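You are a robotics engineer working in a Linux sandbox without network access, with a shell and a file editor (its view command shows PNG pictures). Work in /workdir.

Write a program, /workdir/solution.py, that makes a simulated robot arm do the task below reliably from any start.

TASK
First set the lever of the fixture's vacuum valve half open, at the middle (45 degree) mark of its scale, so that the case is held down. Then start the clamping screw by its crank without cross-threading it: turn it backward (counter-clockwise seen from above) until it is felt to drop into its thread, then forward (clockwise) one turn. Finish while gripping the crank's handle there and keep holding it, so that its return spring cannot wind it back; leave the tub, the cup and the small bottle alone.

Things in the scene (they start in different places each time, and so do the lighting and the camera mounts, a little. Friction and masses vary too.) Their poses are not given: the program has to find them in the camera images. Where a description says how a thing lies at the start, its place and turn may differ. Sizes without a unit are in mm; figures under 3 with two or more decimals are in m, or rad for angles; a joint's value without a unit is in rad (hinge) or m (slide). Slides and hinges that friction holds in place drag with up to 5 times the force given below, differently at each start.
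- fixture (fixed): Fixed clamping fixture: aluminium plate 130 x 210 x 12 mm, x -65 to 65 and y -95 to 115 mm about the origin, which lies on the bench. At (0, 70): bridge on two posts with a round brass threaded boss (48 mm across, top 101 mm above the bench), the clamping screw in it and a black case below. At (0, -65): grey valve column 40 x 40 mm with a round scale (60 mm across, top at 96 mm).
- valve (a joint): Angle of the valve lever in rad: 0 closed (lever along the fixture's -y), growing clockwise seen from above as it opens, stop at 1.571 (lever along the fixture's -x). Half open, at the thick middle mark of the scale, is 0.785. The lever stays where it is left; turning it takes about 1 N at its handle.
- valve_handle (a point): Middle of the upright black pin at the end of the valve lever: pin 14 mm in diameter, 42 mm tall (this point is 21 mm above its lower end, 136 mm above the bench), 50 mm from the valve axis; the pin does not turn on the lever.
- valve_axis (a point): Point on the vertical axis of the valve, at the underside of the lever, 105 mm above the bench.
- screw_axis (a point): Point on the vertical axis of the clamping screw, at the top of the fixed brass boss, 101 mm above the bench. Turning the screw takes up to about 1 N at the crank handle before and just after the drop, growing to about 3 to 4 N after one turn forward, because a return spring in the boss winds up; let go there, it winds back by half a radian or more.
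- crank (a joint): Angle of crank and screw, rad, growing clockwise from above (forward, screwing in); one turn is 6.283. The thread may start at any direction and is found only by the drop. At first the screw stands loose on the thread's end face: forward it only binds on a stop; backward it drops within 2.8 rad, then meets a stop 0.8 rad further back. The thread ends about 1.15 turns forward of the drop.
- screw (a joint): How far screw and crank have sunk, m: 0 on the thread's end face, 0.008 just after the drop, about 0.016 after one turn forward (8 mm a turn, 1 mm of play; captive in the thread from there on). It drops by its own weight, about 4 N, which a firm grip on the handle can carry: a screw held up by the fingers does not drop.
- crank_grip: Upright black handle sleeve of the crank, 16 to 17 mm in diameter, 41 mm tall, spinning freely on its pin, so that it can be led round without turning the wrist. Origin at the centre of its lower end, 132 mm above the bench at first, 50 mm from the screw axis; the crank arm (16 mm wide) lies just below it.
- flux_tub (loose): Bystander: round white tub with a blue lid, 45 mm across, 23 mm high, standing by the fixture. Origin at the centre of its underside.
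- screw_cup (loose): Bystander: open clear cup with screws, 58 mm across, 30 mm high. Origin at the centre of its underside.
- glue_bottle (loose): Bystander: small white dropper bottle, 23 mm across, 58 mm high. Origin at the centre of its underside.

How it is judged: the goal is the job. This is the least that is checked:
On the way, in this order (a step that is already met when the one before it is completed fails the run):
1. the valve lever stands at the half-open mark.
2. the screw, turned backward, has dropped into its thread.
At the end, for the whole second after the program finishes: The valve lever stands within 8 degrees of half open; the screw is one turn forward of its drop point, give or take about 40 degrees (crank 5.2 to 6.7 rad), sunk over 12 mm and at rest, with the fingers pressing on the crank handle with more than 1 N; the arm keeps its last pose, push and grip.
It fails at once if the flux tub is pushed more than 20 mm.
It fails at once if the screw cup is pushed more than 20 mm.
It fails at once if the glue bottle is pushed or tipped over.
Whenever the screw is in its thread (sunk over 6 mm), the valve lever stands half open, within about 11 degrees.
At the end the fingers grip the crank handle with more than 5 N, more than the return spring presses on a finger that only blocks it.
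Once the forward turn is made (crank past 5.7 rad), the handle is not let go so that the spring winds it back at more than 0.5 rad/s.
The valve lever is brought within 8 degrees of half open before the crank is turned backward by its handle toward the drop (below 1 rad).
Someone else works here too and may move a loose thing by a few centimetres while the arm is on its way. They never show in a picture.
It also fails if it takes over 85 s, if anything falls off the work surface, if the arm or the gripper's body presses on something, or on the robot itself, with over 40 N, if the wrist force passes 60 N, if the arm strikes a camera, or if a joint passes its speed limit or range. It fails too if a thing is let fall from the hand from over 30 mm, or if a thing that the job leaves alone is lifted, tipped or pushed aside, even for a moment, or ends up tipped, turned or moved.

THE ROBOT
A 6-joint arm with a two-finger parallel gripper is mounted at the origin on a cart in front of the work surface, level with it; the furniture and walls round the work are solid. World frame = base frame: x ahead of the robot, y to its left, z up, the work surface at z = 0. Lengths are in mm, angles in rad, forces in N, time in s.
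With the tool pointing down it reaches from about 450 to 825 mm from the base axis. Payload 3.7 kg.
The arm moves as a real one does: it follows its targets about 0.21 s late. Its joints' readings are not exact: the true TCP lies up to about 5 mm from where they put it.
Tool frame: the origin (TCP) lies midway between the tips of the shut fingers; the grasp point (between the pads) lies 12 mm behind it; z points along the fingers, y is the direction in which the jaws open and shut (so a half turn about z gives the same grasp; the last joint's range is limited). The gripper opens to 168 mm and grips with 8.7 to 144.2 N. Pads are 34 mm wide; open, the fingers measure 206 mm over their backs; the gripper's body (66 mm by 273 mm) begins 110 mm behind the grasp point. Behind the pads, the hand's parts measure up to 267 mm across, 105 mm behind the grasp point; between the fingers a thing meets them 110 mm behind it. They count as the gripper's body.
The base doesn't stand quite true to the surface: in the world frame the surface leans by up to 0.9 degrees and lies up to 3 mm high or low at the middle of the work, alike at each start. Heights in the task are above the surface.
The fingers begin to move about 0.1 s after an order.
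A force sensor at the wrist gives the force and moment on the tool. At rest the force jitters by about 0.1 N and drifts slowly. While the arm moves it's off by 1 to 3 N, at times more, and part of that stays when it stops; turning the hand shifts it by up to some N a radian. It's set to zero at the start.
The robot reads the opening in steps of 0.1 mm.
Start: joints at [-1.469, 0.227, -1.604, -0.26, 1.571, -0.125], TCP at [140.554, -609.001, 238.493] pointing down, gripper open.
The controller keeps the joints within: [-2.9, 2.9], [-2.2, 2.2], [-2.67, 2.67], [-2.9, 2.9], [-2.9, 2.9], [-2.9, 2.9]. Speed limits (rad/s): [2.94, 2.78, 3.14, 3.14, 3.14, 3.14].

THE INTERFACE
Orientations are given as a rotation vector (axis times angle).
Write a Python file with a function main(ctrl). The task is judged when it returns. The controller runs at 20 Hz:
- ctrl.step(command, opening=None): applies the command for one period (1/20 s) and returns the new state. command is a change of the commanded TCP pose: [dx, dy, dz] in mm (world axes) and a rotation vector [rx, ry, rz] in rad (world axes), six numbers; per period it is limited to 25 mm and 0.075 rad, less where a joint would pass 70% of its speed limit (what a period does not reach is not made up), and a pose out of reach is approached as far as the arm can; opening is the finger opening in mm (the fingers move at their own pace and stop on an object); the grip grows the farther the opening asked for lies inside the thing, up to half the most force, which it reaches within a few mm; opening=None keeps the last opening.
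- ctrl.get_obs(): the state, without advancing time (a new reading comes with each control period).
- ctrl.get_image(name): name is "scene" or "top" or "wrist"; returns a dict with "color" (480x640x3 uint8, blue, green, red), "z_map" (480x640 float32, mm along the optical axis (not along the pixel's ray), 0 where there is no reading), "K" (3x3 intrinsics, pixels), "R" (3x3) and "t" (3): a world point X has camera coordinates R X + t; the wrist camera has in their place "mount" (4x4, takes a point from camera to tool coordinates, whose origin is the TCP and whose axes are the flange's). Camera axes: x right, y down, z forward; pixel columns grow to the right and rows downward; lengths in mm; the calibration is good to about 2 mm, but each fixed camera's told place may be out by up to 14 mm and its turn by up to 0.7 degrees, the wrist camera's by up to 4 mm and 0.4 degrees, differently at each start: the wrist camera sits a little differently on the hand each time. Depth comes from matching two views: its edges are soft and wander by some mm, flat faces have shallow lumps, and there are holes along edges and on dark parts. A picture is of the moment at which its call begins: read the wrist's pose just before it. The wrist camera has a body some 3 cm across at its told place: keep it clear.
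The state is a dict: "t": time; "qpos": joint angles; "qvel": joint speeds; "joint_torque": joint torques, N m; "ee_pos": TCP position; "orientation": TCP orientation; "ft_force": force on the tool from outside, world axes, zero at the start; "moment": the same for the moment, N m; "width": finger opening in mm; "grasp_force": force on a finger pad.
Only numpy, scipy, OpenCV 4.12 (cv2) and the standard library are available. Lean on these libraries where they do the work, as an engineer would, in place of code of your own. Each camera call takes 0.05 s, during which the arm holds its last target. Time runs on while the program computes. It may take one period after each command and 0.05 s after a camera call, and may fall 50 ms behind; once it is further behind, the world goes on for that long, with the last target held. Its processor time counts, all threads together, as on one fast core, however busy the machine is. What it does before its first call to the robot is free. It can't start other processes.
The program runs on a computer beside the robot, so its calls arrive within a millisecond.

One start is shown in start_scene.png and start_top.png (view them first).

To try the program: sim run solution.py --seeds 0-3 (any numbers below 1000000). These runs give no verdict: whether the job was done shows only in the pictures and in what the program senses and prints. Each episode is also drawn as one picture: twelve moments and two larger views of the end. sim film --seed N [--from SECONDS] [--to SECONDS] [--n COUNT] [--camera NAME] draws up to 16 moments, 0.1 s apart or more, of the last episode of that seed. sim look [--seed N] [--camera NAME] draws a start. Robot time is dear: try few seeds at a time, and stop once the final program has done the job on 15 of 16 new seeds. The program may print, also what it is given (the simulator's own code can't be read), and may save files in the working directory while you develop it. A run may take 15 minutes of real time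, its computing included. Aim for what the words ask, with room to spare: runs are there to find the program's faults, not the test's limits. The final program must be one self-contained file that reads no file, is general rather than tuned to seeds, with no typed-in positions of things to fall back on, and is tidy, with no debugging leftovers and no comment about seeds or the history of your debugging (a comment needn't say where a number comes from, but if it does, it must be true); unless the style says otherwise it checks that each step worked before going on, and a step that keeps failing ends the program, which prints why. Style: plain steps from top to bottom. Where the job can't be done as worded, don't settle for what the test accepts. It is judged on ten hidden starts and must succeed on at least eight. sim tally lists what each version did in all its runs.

View /workdir/start_scene.png

View /workdir/start_top.png

```bash
cd /workdir; ls -la; sim --help; sim run --help; sim look --help; sim film --help; nproc
```

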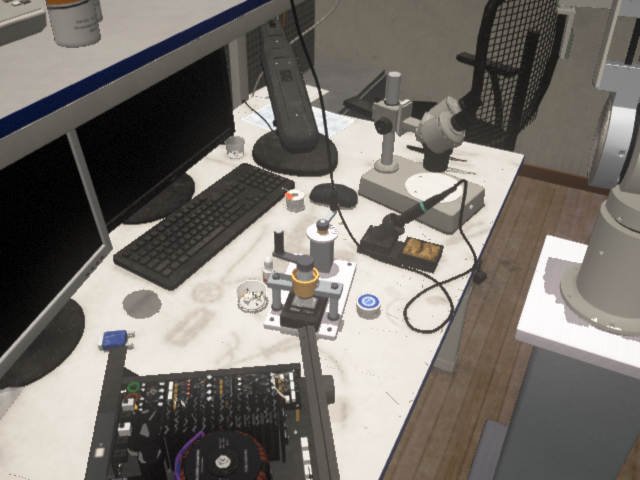

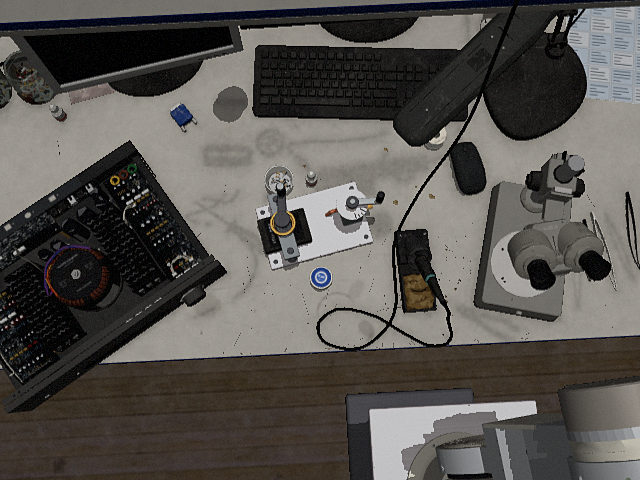

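```text
total 1024
drwxr-xr-x  3 agent agent   4096 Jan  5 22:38 .
drwxr-xr-x 23 root  root    4096 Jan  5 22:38 ..
drwxr-xr-x  2 agent agent   4096 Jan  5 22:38 pics
-rw-r--r--  1 agent agent 466027 Jan  1  1970 start_scene.png
-rw-r--r--  1 agent agent 568383 Jan  1  1970 start_top.png
usage: sim [-h] {run,look,film,tally} ...

positional arguments:
  {run,look,film,tally}

options:
  -h, --help            show this help message and exit
usage: sim run [-h] [--seeds SEEDS] [--film] program

positional arguments:
  program

options:
  -h, --help     show this help message and exit
  --seeds SEEDS
  --film
usage: sim look [-h] [--seed SEED] [--camera CAMERA]

options:
  -h, --help       show this help message and exit
  --seed SEED
  --camera CAMERA
usage: sim film [-h] [--seed SEED] [--from START] [--to STOP] [--n N]
                [--camera CAMERA]

options:
  -h, --help       show this help message and exit
  --seed SEED
  --from START
  --to STOP
  --n N
  --camera CAMERA
4
```

```bash
cd /workdir; mkdir -p d; cat > cap.py <<'E'
import numpy as np, pickle, time
def main(ctrl):
    o=ctrl.get_obs(); print(o)
    d={n:ctrl.get_image(n) for n in ("scene","top","wrist")}
    d['o']=o
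    for n in ("scene","top","wrist"):
        print(n,{k:np.round(v,3).tolist() for k,v in d[n].items() if k not in('color','z_map')})
    pickle.dump(d,open('/workdir/d/cap_%d.pkl'%int(abs(d['top']['t'][0])*1000),'wb'))
E
sim run cap.py --seeds 0-3; ls d pics; sim tally
```

```text
seed 0: ran (1.45 s)
  peaks (forces smoothed over 0.04 s; joint_speed as a share of its limit): {'wrist_N': 0.04, 'joint_speed': 0.0}
  printed:
    {'t': 0.0, 'qpos': array([-1.46910421,  0.22722596, -1.60495356, -0.25953253,  1.57079839,
           -0.12510656]), 'qvel': array([ 0.00152637, -0.00090346, -0.0035335 , -0.00176563, -0.00284492,
           -0.00031623]), 'joint_torque': array([ 1.26016958e-01, -4.44470528e+01,  3.36810941e+01, -8.80908132e+00,
            8.99131614e-03,  4.48421077e-03]), 'ee_pos': array([ 140.5008834 , -608.51307581,  237.58695847]), 'orientation': array([-2.45750633e+00,  1.95497766e+00,  2.02819891e-03]), 'ft_force': array([0., 0., 0.]), 'moment': array([-4.58963862e-05, -6.45776816e-04,  3.90637112e-04]), 'grasp_force': 0.0, 'width': 168.046}
    scene {'K': [[623.169, 0.0, 314.479], [0.0, 623.169, 236.353], [0.0, 0.0, 1.0]], 'R': [[-0.921, -0.388, -0.017], [-0.225, 0.569, -0.791], [0.316, -0.725, -0.612]], 't': [520.992, 57.661, 1157.008]}
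    top {'K': [[710.515, 0.0, 316.531], [0.0, 710.515, 225.301], [0.0, 0.0, 1.0]], 'R': [[-0.01, -1.0, -0.012], [-0.978, 0.012, -0.206], [0.206, 0.009, -0.978]], 't': [262.217, 519.528, 1312.329]}
    wrist {'K': [[387.878, 0.0, 316.821], [0.0, 387.878, 239.468], [0.0, 0.0, 1.0]], 'mount': [[-0.001, -0.967, -0.253, 86.482], [1.0, -0.001, -0.0, -1.027], [-0.0, -0.253, 0.967, -219.201], [0.0, 0.0, 0.0, 1.0]]}
seed 1: ran (1.45 s)
  peaks (forces smoothed over 0.04 s; joint_speed as a share of its limit): {'wrist_N': 0.04, 'joint_speed': 0.0}
  printed:
    {'t': 0.0, 'qpos': array([-1.46910119,  0.22722873, -1.60495777, -0.25953553,  1.57079924,
           -0.12509858]), 'qvel': array([-0.00085104,  0.00077245, -0.00302644, -0.00047788,  0.00377065,
            0.00268351]), 'joint_torque': array([ 1.28420798e-01, -4.44615888e+01,  3.36865805e+01, -8.80743510e+00,
            2.12407484e-02,  1.03729607e-02]), 'ee_pos': array([ 140.50289021, -608.5116986 ,  237.58364516]), 'orientation': array([-2.45749880e+00,  1.95498162e+00,  2.03160554e-03]), 'ft_force': array([0., 0., 0.]), 'moment': array([0.00748492, 0.00498966, 0.0028204 ]), 'grasp_force': 0.0, 'width': 168.046}
    scene {'K': [[623.169, 0.0, 314.479], [0.0, 623.169, 236.353], [0.0, 0.0, 1.0]], 'R': [[-0.9, -0.436, -0.005], [-0.264, 0.554, -0.789], [0.347, -0.709, -0.614]], 't': [584.857, 66.577, 1143.33]}
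    top {'K': [[710.515, 0.0, 316.531], [0.0, 710.515, 225.301], [0.0, 0.0, 1.0]], 'R': [[-0.019, -1.0, -0.014], [-0.983, 0.021, -0.183], [0.183, 0.01, -0.983]], 't': [259.934, 473.947, 1315.34]}
    wrist {'K': [[387.878, 0.0, 316.821], [0.0, 387.878, 239.468], [0.0, 0.0, 1.0]], 'mount': [[-0.001, -0.967, -0.253, 86.483], [1.0, -0.001, -0.0, -1.03], [-0.0, -0.253, 0.967, -219.201], [0.0, 0.0, 0.0, 1.0]]}
seed 2: ran (1.45 s)
  peaks (forces smoothed over 0.04 s; joint_speed as a share of its limit): {'wrist_N': 0.04, 'joint_speed': 0.0}
  printed:
    {'t': 0.0, 'qpos': array([-1.46909713,  0.22722883, -1.60495583, -0.25953281,  1.57079596,
           -0.12509616]), 'qvel': array([-0.00127976, -0.00137402,  0.00209555,  0.00090561,  0.00210482,
           -0.00284415]), 'joint_torque': array([ 1.26056780e-01, -4.44713600e+01,  3.36806609e+01, -8.80930231e+00,
            9.99715886e-03, -7.93478827e-03]), 'ee_pos': array([ 140.50432869, -608.51114371,  237.58401235]), 'orientation': array([-2.45750170e+00,  1.95498063e+00,  2.03627006e-03]), 'ft_force': array([0., 0., 0.]), 'moment': array([-0.0001149,  0.0010874,  0.00082  ]), 'grasp_force': 0.0, 'width': 168.046}
    scene {'K': [[623.169, 0.0, 314.479], [0.0, 623.169, 236.353], [0.0, 0.0, 1.0]], 'R': [[-0.905, -0.426, 0.001], [-0.264, 0.559, -0.786], [0.334, -0.712, -0.618]], 't': [539.418, 64.742, 1153.295]}
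    top {'K': [[710.515, 0.0, 316.531], [0.0, 710.515, 225.301], [0.0, 0.0, 1.0]], 'R': [[-0.026, -0.999, -0.022], [-0.978, 0.03, -0.204], [0.205, 0.016, -0.979]], 't': [261.418, 502.677, 1341.153]}
    wrist {'K': [[387.878, 0.0, 316.821], [0.0, 387.878, 239.468], [0.0, 0.0, 1.0]], 'mount': [[-0.001, -0.967, -0.253, 86.481], [1.0, -0.001, -0.0, -1.035], [-0.0, -0.253, 0.967, -219.201], [0.0, 0.0, 0.0, 1.0]]}
seed 3: ran (1.45 s)
  peaks (forces smoothed over 0.04 s; joint_speed as a share of its limit): {'wrist_N': 0.04, 'joint_speed': 0.0}
  printed:
    {'t': 0.0, 'qpos': array([-1.46910006,  0.22722829, -1.60495884, -0.25953316,  1.5708033 ,
           -0.12510017]), 'qvel': array([-0.00184593,  0.00188413,  0.00028556,  0.00158997, -0.00065748,
           -0.0020368 ]), 'joint_torque': array([ 1.16778937e-01, -4.44877767e+01,  3.36781636e+01, -8.79686594e+00,
            1.52280894e-02, -1.53949331e-03]), 'ee_pos': array([ 140.50473052, -608.51027414,  237.58278756]), 'orientation': array([-2.45749755e+00,  1.95497517e+00,  2.03034631e-03]), 'ft_force': array([0., 0., 0.]), 'moment': array([-0.00589246,  0.00092292,  0.00449197]), 'grasp_force': 0.0, 'width': 168.046}
    scene {'K': [[623.169, 0.0, 314.479], [0.0, 623.169, 236.353], [0.0, 0.0, 1.0]], 'R': [[-0.898, -0.439, 0.019], [-0.281, 0.54, -0.793], [0.338, -0.718, -0.609]], 't': [555.636, 91.277, 1160.258]}
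    top {'K': [[710.515, 0.0, 316.531], [0.0, 710.515, 225.301], [0.0, 0.0, 1.0]], 'R': [[0.019, -1.0, -0.007], [-0.982, -0.018, -0.19], [0.189, 0.01, -0.982]], 't': [229.573, 505.762, 1341.039]}
    wrist {'K': [[387.878, 0.0, 316.821], [0.0, 387.878, 239.468], [0.0, 0.0, 1.0]], 'mount': [[-0.001, -0.967, -0.253, 86.483], [1.0, -0.001, -0.0, -1.029], [-0.0, -0.253, 0.967, -219.201], [0.0, 0.0, 0.0, 1.0]]}
4 run
d:
cap_229572.pkl
cap_259934.pkl
cap_261417.pkl
cap_262216.pkl

pics:
version 1, cap.py: 4 runs, on seeds 0-3; peak wrist force 0 N, highest fall 0 mm, largest shift of a thing to be left alone 0 mm
The program as it stands hasn't run.
```

```bash
cd /workdir; cat > v.py <<'E'
import numpy as np,cv2,pickle,glob
def cloud(im):
    z=im['z_map'];K=im['K'];v,u=np.mgrid[:480,:640]
    P=np.dstack([(u-K[0,2])/K[0,0]*z,(v-K[1,2])/K[1,1]*z,z])
    return (P-im['t'])@im['R']
rows=[]
for f in sorted(glob.glob('d/cap*')):
    d=pickle.load(open(f,'rb'));im=d['top'];W=cloud(im)
    h=cv2.applyColorMap(np.clip(W[...,2]*255/200,0,255).astype(np.uint8),cv2.COLORMAP_TURBO);h[im['z_map']==0]=0
    rows.append(np.vstack([cv2.resize(a[120:320,210:430],None,fx=2.2,fy=2.2,interpolation=cv2.INTER_CUBIC) for a in (im['color'],h)]))
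    print([-d[n]['R'].T@d[n]['t'] for n in('top','scene')])
cv2.imwrite('a.png',np.hstack(rows))
H=np.full((900,700),-100.)
for n in('top','scene'):
    W=cloud(d[n])[d[n]['z_map']>0]
    i=((900-W[:,1])/2).astype(int);j=((W[:,0]+100)/2).astype(int);m=(i>=0)&(i<900)&(j>=0)&(j<700)
    np.maximum.at(H,(i[m],j[m]),W[m,2])
H=cv2.dilate(H,np.ones((2,2)))
h=cv2.applyColorMap(np.clip(H*255/700,0,255).astype(np.uint8),cv2.COLORMAP_TURBO);h[H<-50]=0
for x in range(0,1300,200):cv2.line(h,((x+100)//2,0),((x+100)//2,900),(90,90,90));cv2.putText(h,str(x),((x+100)//2,12),0,.4,(255,255,255))
for y in range(-800,900,200):cv2.line(h,(0,(900-y)//2),(700,(900-y)//2),(90,90,90));cv2.putText(h,str(y),(0,(900-y)//2),0,.4,(255,255,255))
for z in range(0,701,100):
    cv2.putText(h,str(z),(660,40+z//4),0,.5,cv2.applyColorMap(np.uint8([[z*255//700]]),cv2.COLORMAP_TURBO)[0,0].tolist(),2)
cv2.imwrite('b.png',h);cv2.imwrite('c.png',d['wrist']['color'])
E
python3 v.py
```

View /workdir/a.png

View /workdir/b.png

View /workdir/c.png

```text
[array([ 238.04928529,  224.48423671, 1414.15161681]), array([ 132.05324119, 1027.55871866,  768.07983364])]
[array([ 230.21822804,  236.13820753, 1383.31108889]), array([ 146.68053955, 1028.77954419,  757.49037577])]
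[array([ 223.77981412,  224.3295237 , 1421.02568689]), array([ 119.86145076, 1014.13507037,  763.16258295])]
[array([ 240.41562556,  243.67731447, 1394.16470812]), array([ 127.0846797 , 1007.99799462,  762.37470851])]
```

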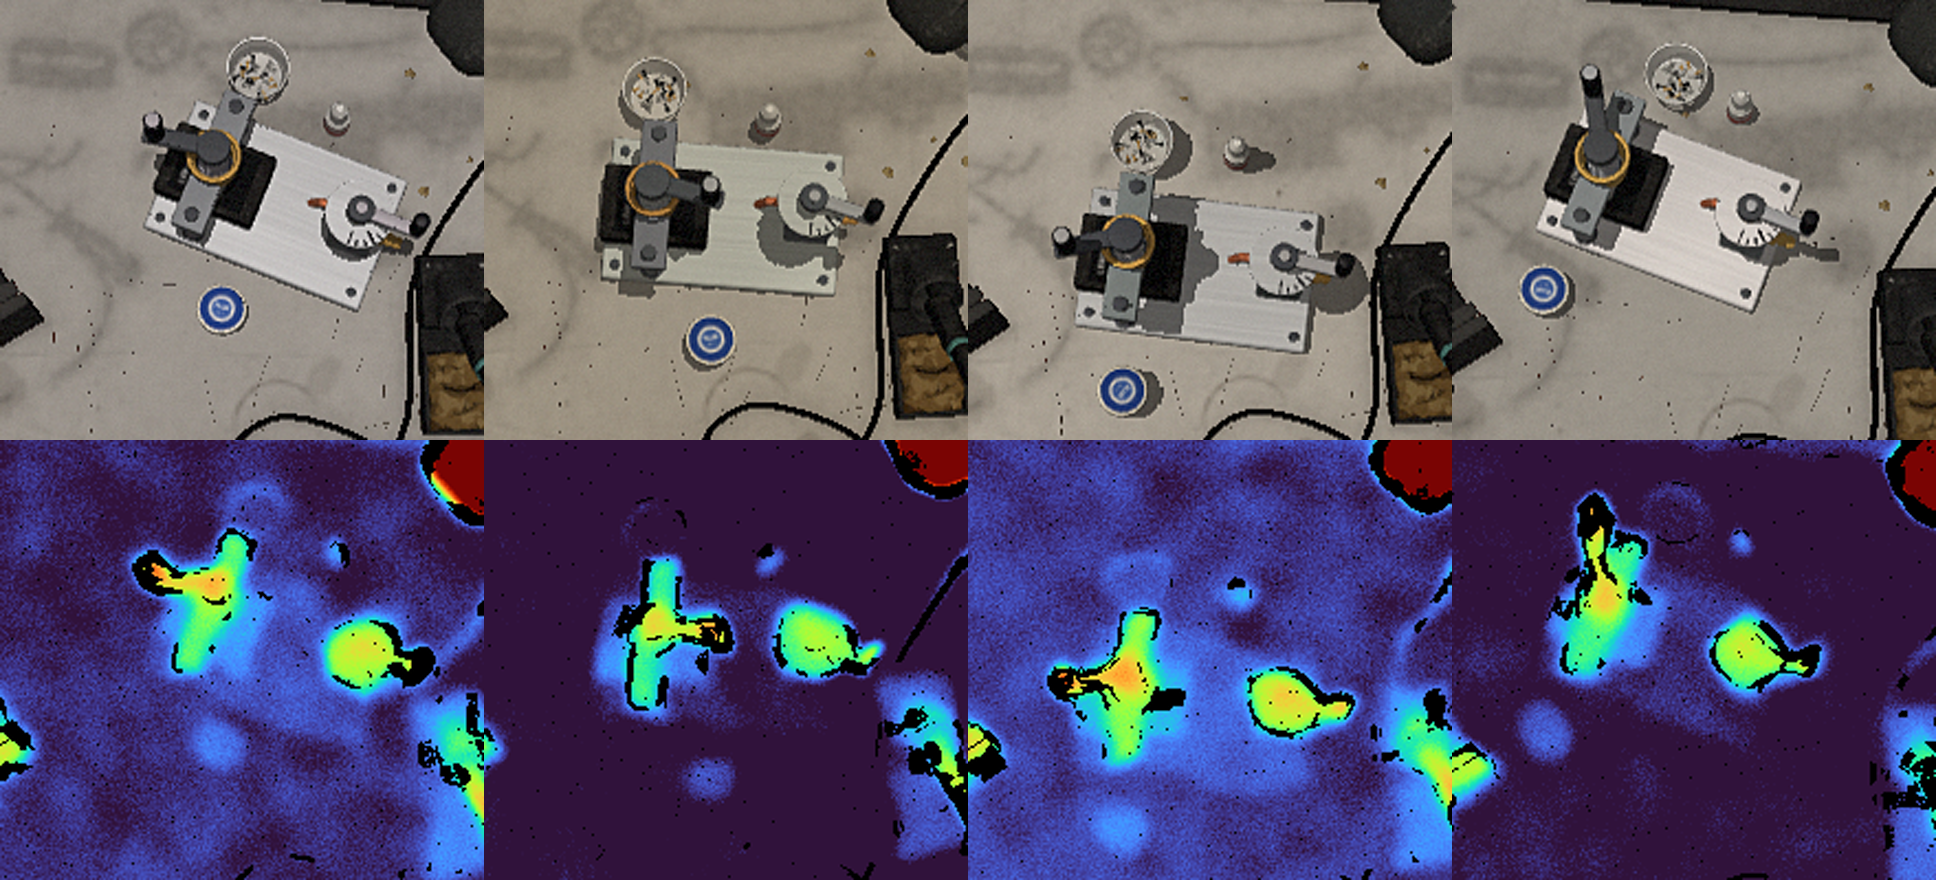

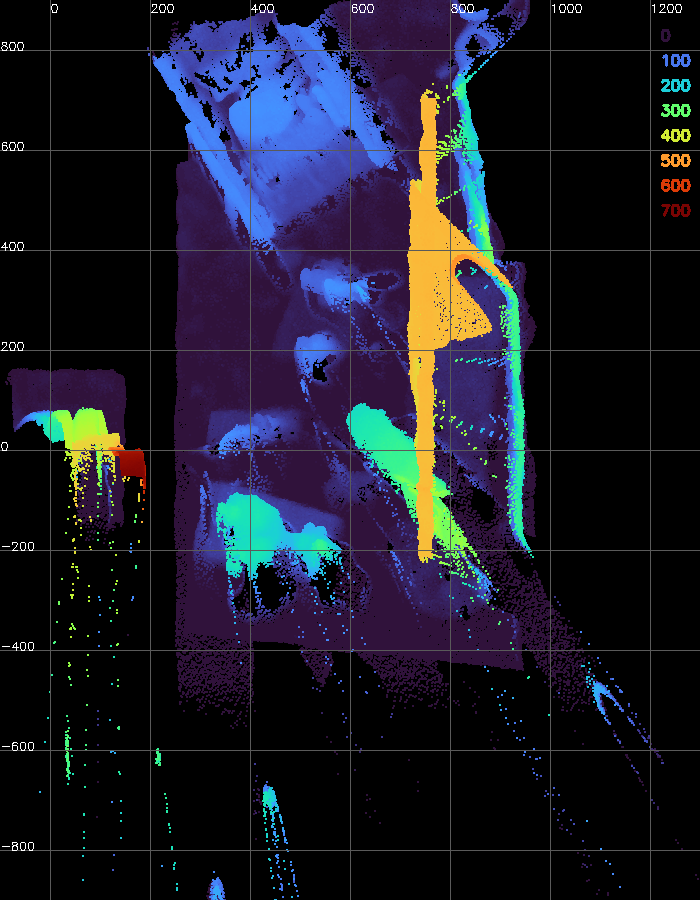

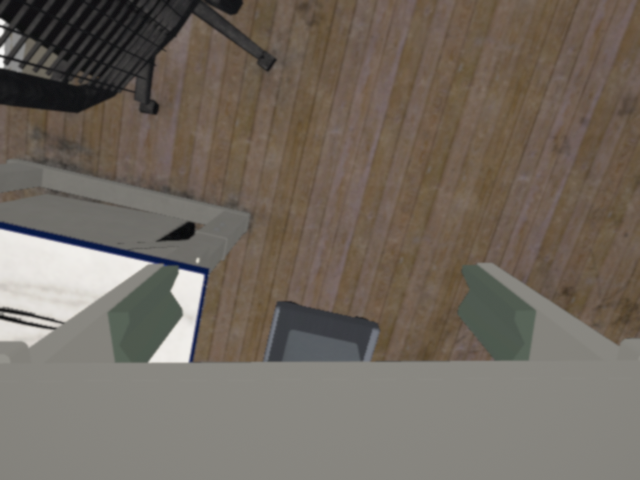

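```bash
cd /workdir; cat > v2.py <<'E'
import numpy as np,cv2,pickle
from v import cloud
d=pickle.load(open('d/cap_262216.pkl','rb'))
W=np.vstack([cloud(d[n])[d[n]['z_map']>0] for n in('top','scene')])
def box(n,x0,x1,y0,y1,z0=120,z1=420):
    m=(W[:,0]>x0)&(W[:,0]<x1)&(W[:,1]>y0)&(W[:,1]<y1)&(W[:,2]>z0)&(W[:,2]<z1)
    print(n,np.percentile(W[m],[0,1,50,99,100],axis=0).round().T.tolist())
box('micro',300,590,-300,-60);box('lamptip',580,700,30,120);box('lampmid',580,710,-60,30);box('chair',300,600,-900,-600,0,900);box('shelf',650,900,-200,500,400,600)
def ray(n,u,v):
    im=d[n];return -im['R'].T@im['t'],im['R'].T@np.linalg.solve(im['K'],[u,v,1])
T=np.array([(515,8),(497,50),(480,100),(455,145),(425,182),(402,215),(396,240)],float)
T=np.vstack([np.linspace(a,b,30) for a,b in zip(T,T[1:])])
for s in [(293,5),(308,55),(322,110),(328,160),(336,205),(355,238)]:
    o,a=ray('scene',*s);best=[]
    for t in T:
        p,b=ray('top',*t);k=np.linalg.lstsq(np.c_[a,-b],p-o,rcond=None)[0];best.append((np.linalg.norm(o+a*k[0]-p-b*k[1]),*(o+a*k[0])))
    print(np.round(min(best)))
E
python3 v2.py; for s in 4 5 6 7 8 9 10 11 12 13 14 15; do sim look --seed $s --camera top; done; ls pics
```

```text
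[array([ 238.04928529,  224.48423671, 1414.15161681]), array([ 132.05324119, 1027.55871866,  768.07983364])]
[array([ 230.21822804,  236.13820753, 1383.31108889]), array([ 146.68053955, 1028.77954419,  757.49037577])]
[array([ 223.77981412,  224.3295237 , 1421.02568689]), array([ 119.86145076, 1014.13507037,  763.16258295])]
[array([ 240.41562556,  243.67731447, 1394.16470812]), array([ 127.0846797 , 1007.99799462,  762.37470851])]
micro [[333.0, 343.0, 418.0, 563.0, 587.0], [-297.0, -244.0, -168.0, -92.0, -85.0], [120.0, 128.0, 210.0, 260.0, 272.0]]
lamptip [[593.0, 596.0, 637.0, 693.0, 700.0], [30.0, 31.0, 55.0, 89.0, 93.0], [171.0, 184.0, 234.0, 255.0, 261.0]]
lampmid [[604.0, 616.0, 680.0, 709.0, 710.0], [-60.0, -57.0, -3.0, 29.0, 30.0], [123.0, 185.0, 260.0, 303.0, 319.0]]
chair [[320.0, 321.0, 431.0, 487.0, 494.0], [-900.0, -899.0, -767.0, -674.0, -627.0], [1.0, 4.0, 124.0, 236.0, 242.0]]
shelf [[714.0, 719.0, 745.0, 862.0, 900.0], [-200.0, -183.0, 298.0, 495.0, 500.0], [400.0, 405.0, 462.0, 502.0, 513.0]]
[  0. 578.  44. 430.]
[  0. 538.  77. 361.]
[  1. 501. 109. 281.]
[  0. 488. 113. 188.]
[ 11. 475. 105.  88.]
[ 60. 441.  89.   7.]
picture: /workdir/pics/look_1.png
picture: /workdir/pics/look_2.png
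picture: /workdir/pics/look_3.png
picture: /workdir/pics/look_4.png
picture: /workdir/pics/look_5.png
picture: /workdir/pics/look_6.png
picture: /workdir/pics/look_7.png
picture: /workdir/pics/look_8.png
picture: /workdir/pics/look_9.png
picture: /workdir/pics/look_10.png
picture: /workdir/pics/look_11.png
picture: /workdir/pics/look_12.png
look_1.png
look_10.png
look_11.png
look_12.png
look_2.png
look_3.png
look_4.png
look_5.png
look_6.png
look_7.png
look_8.png
look_9.png
```

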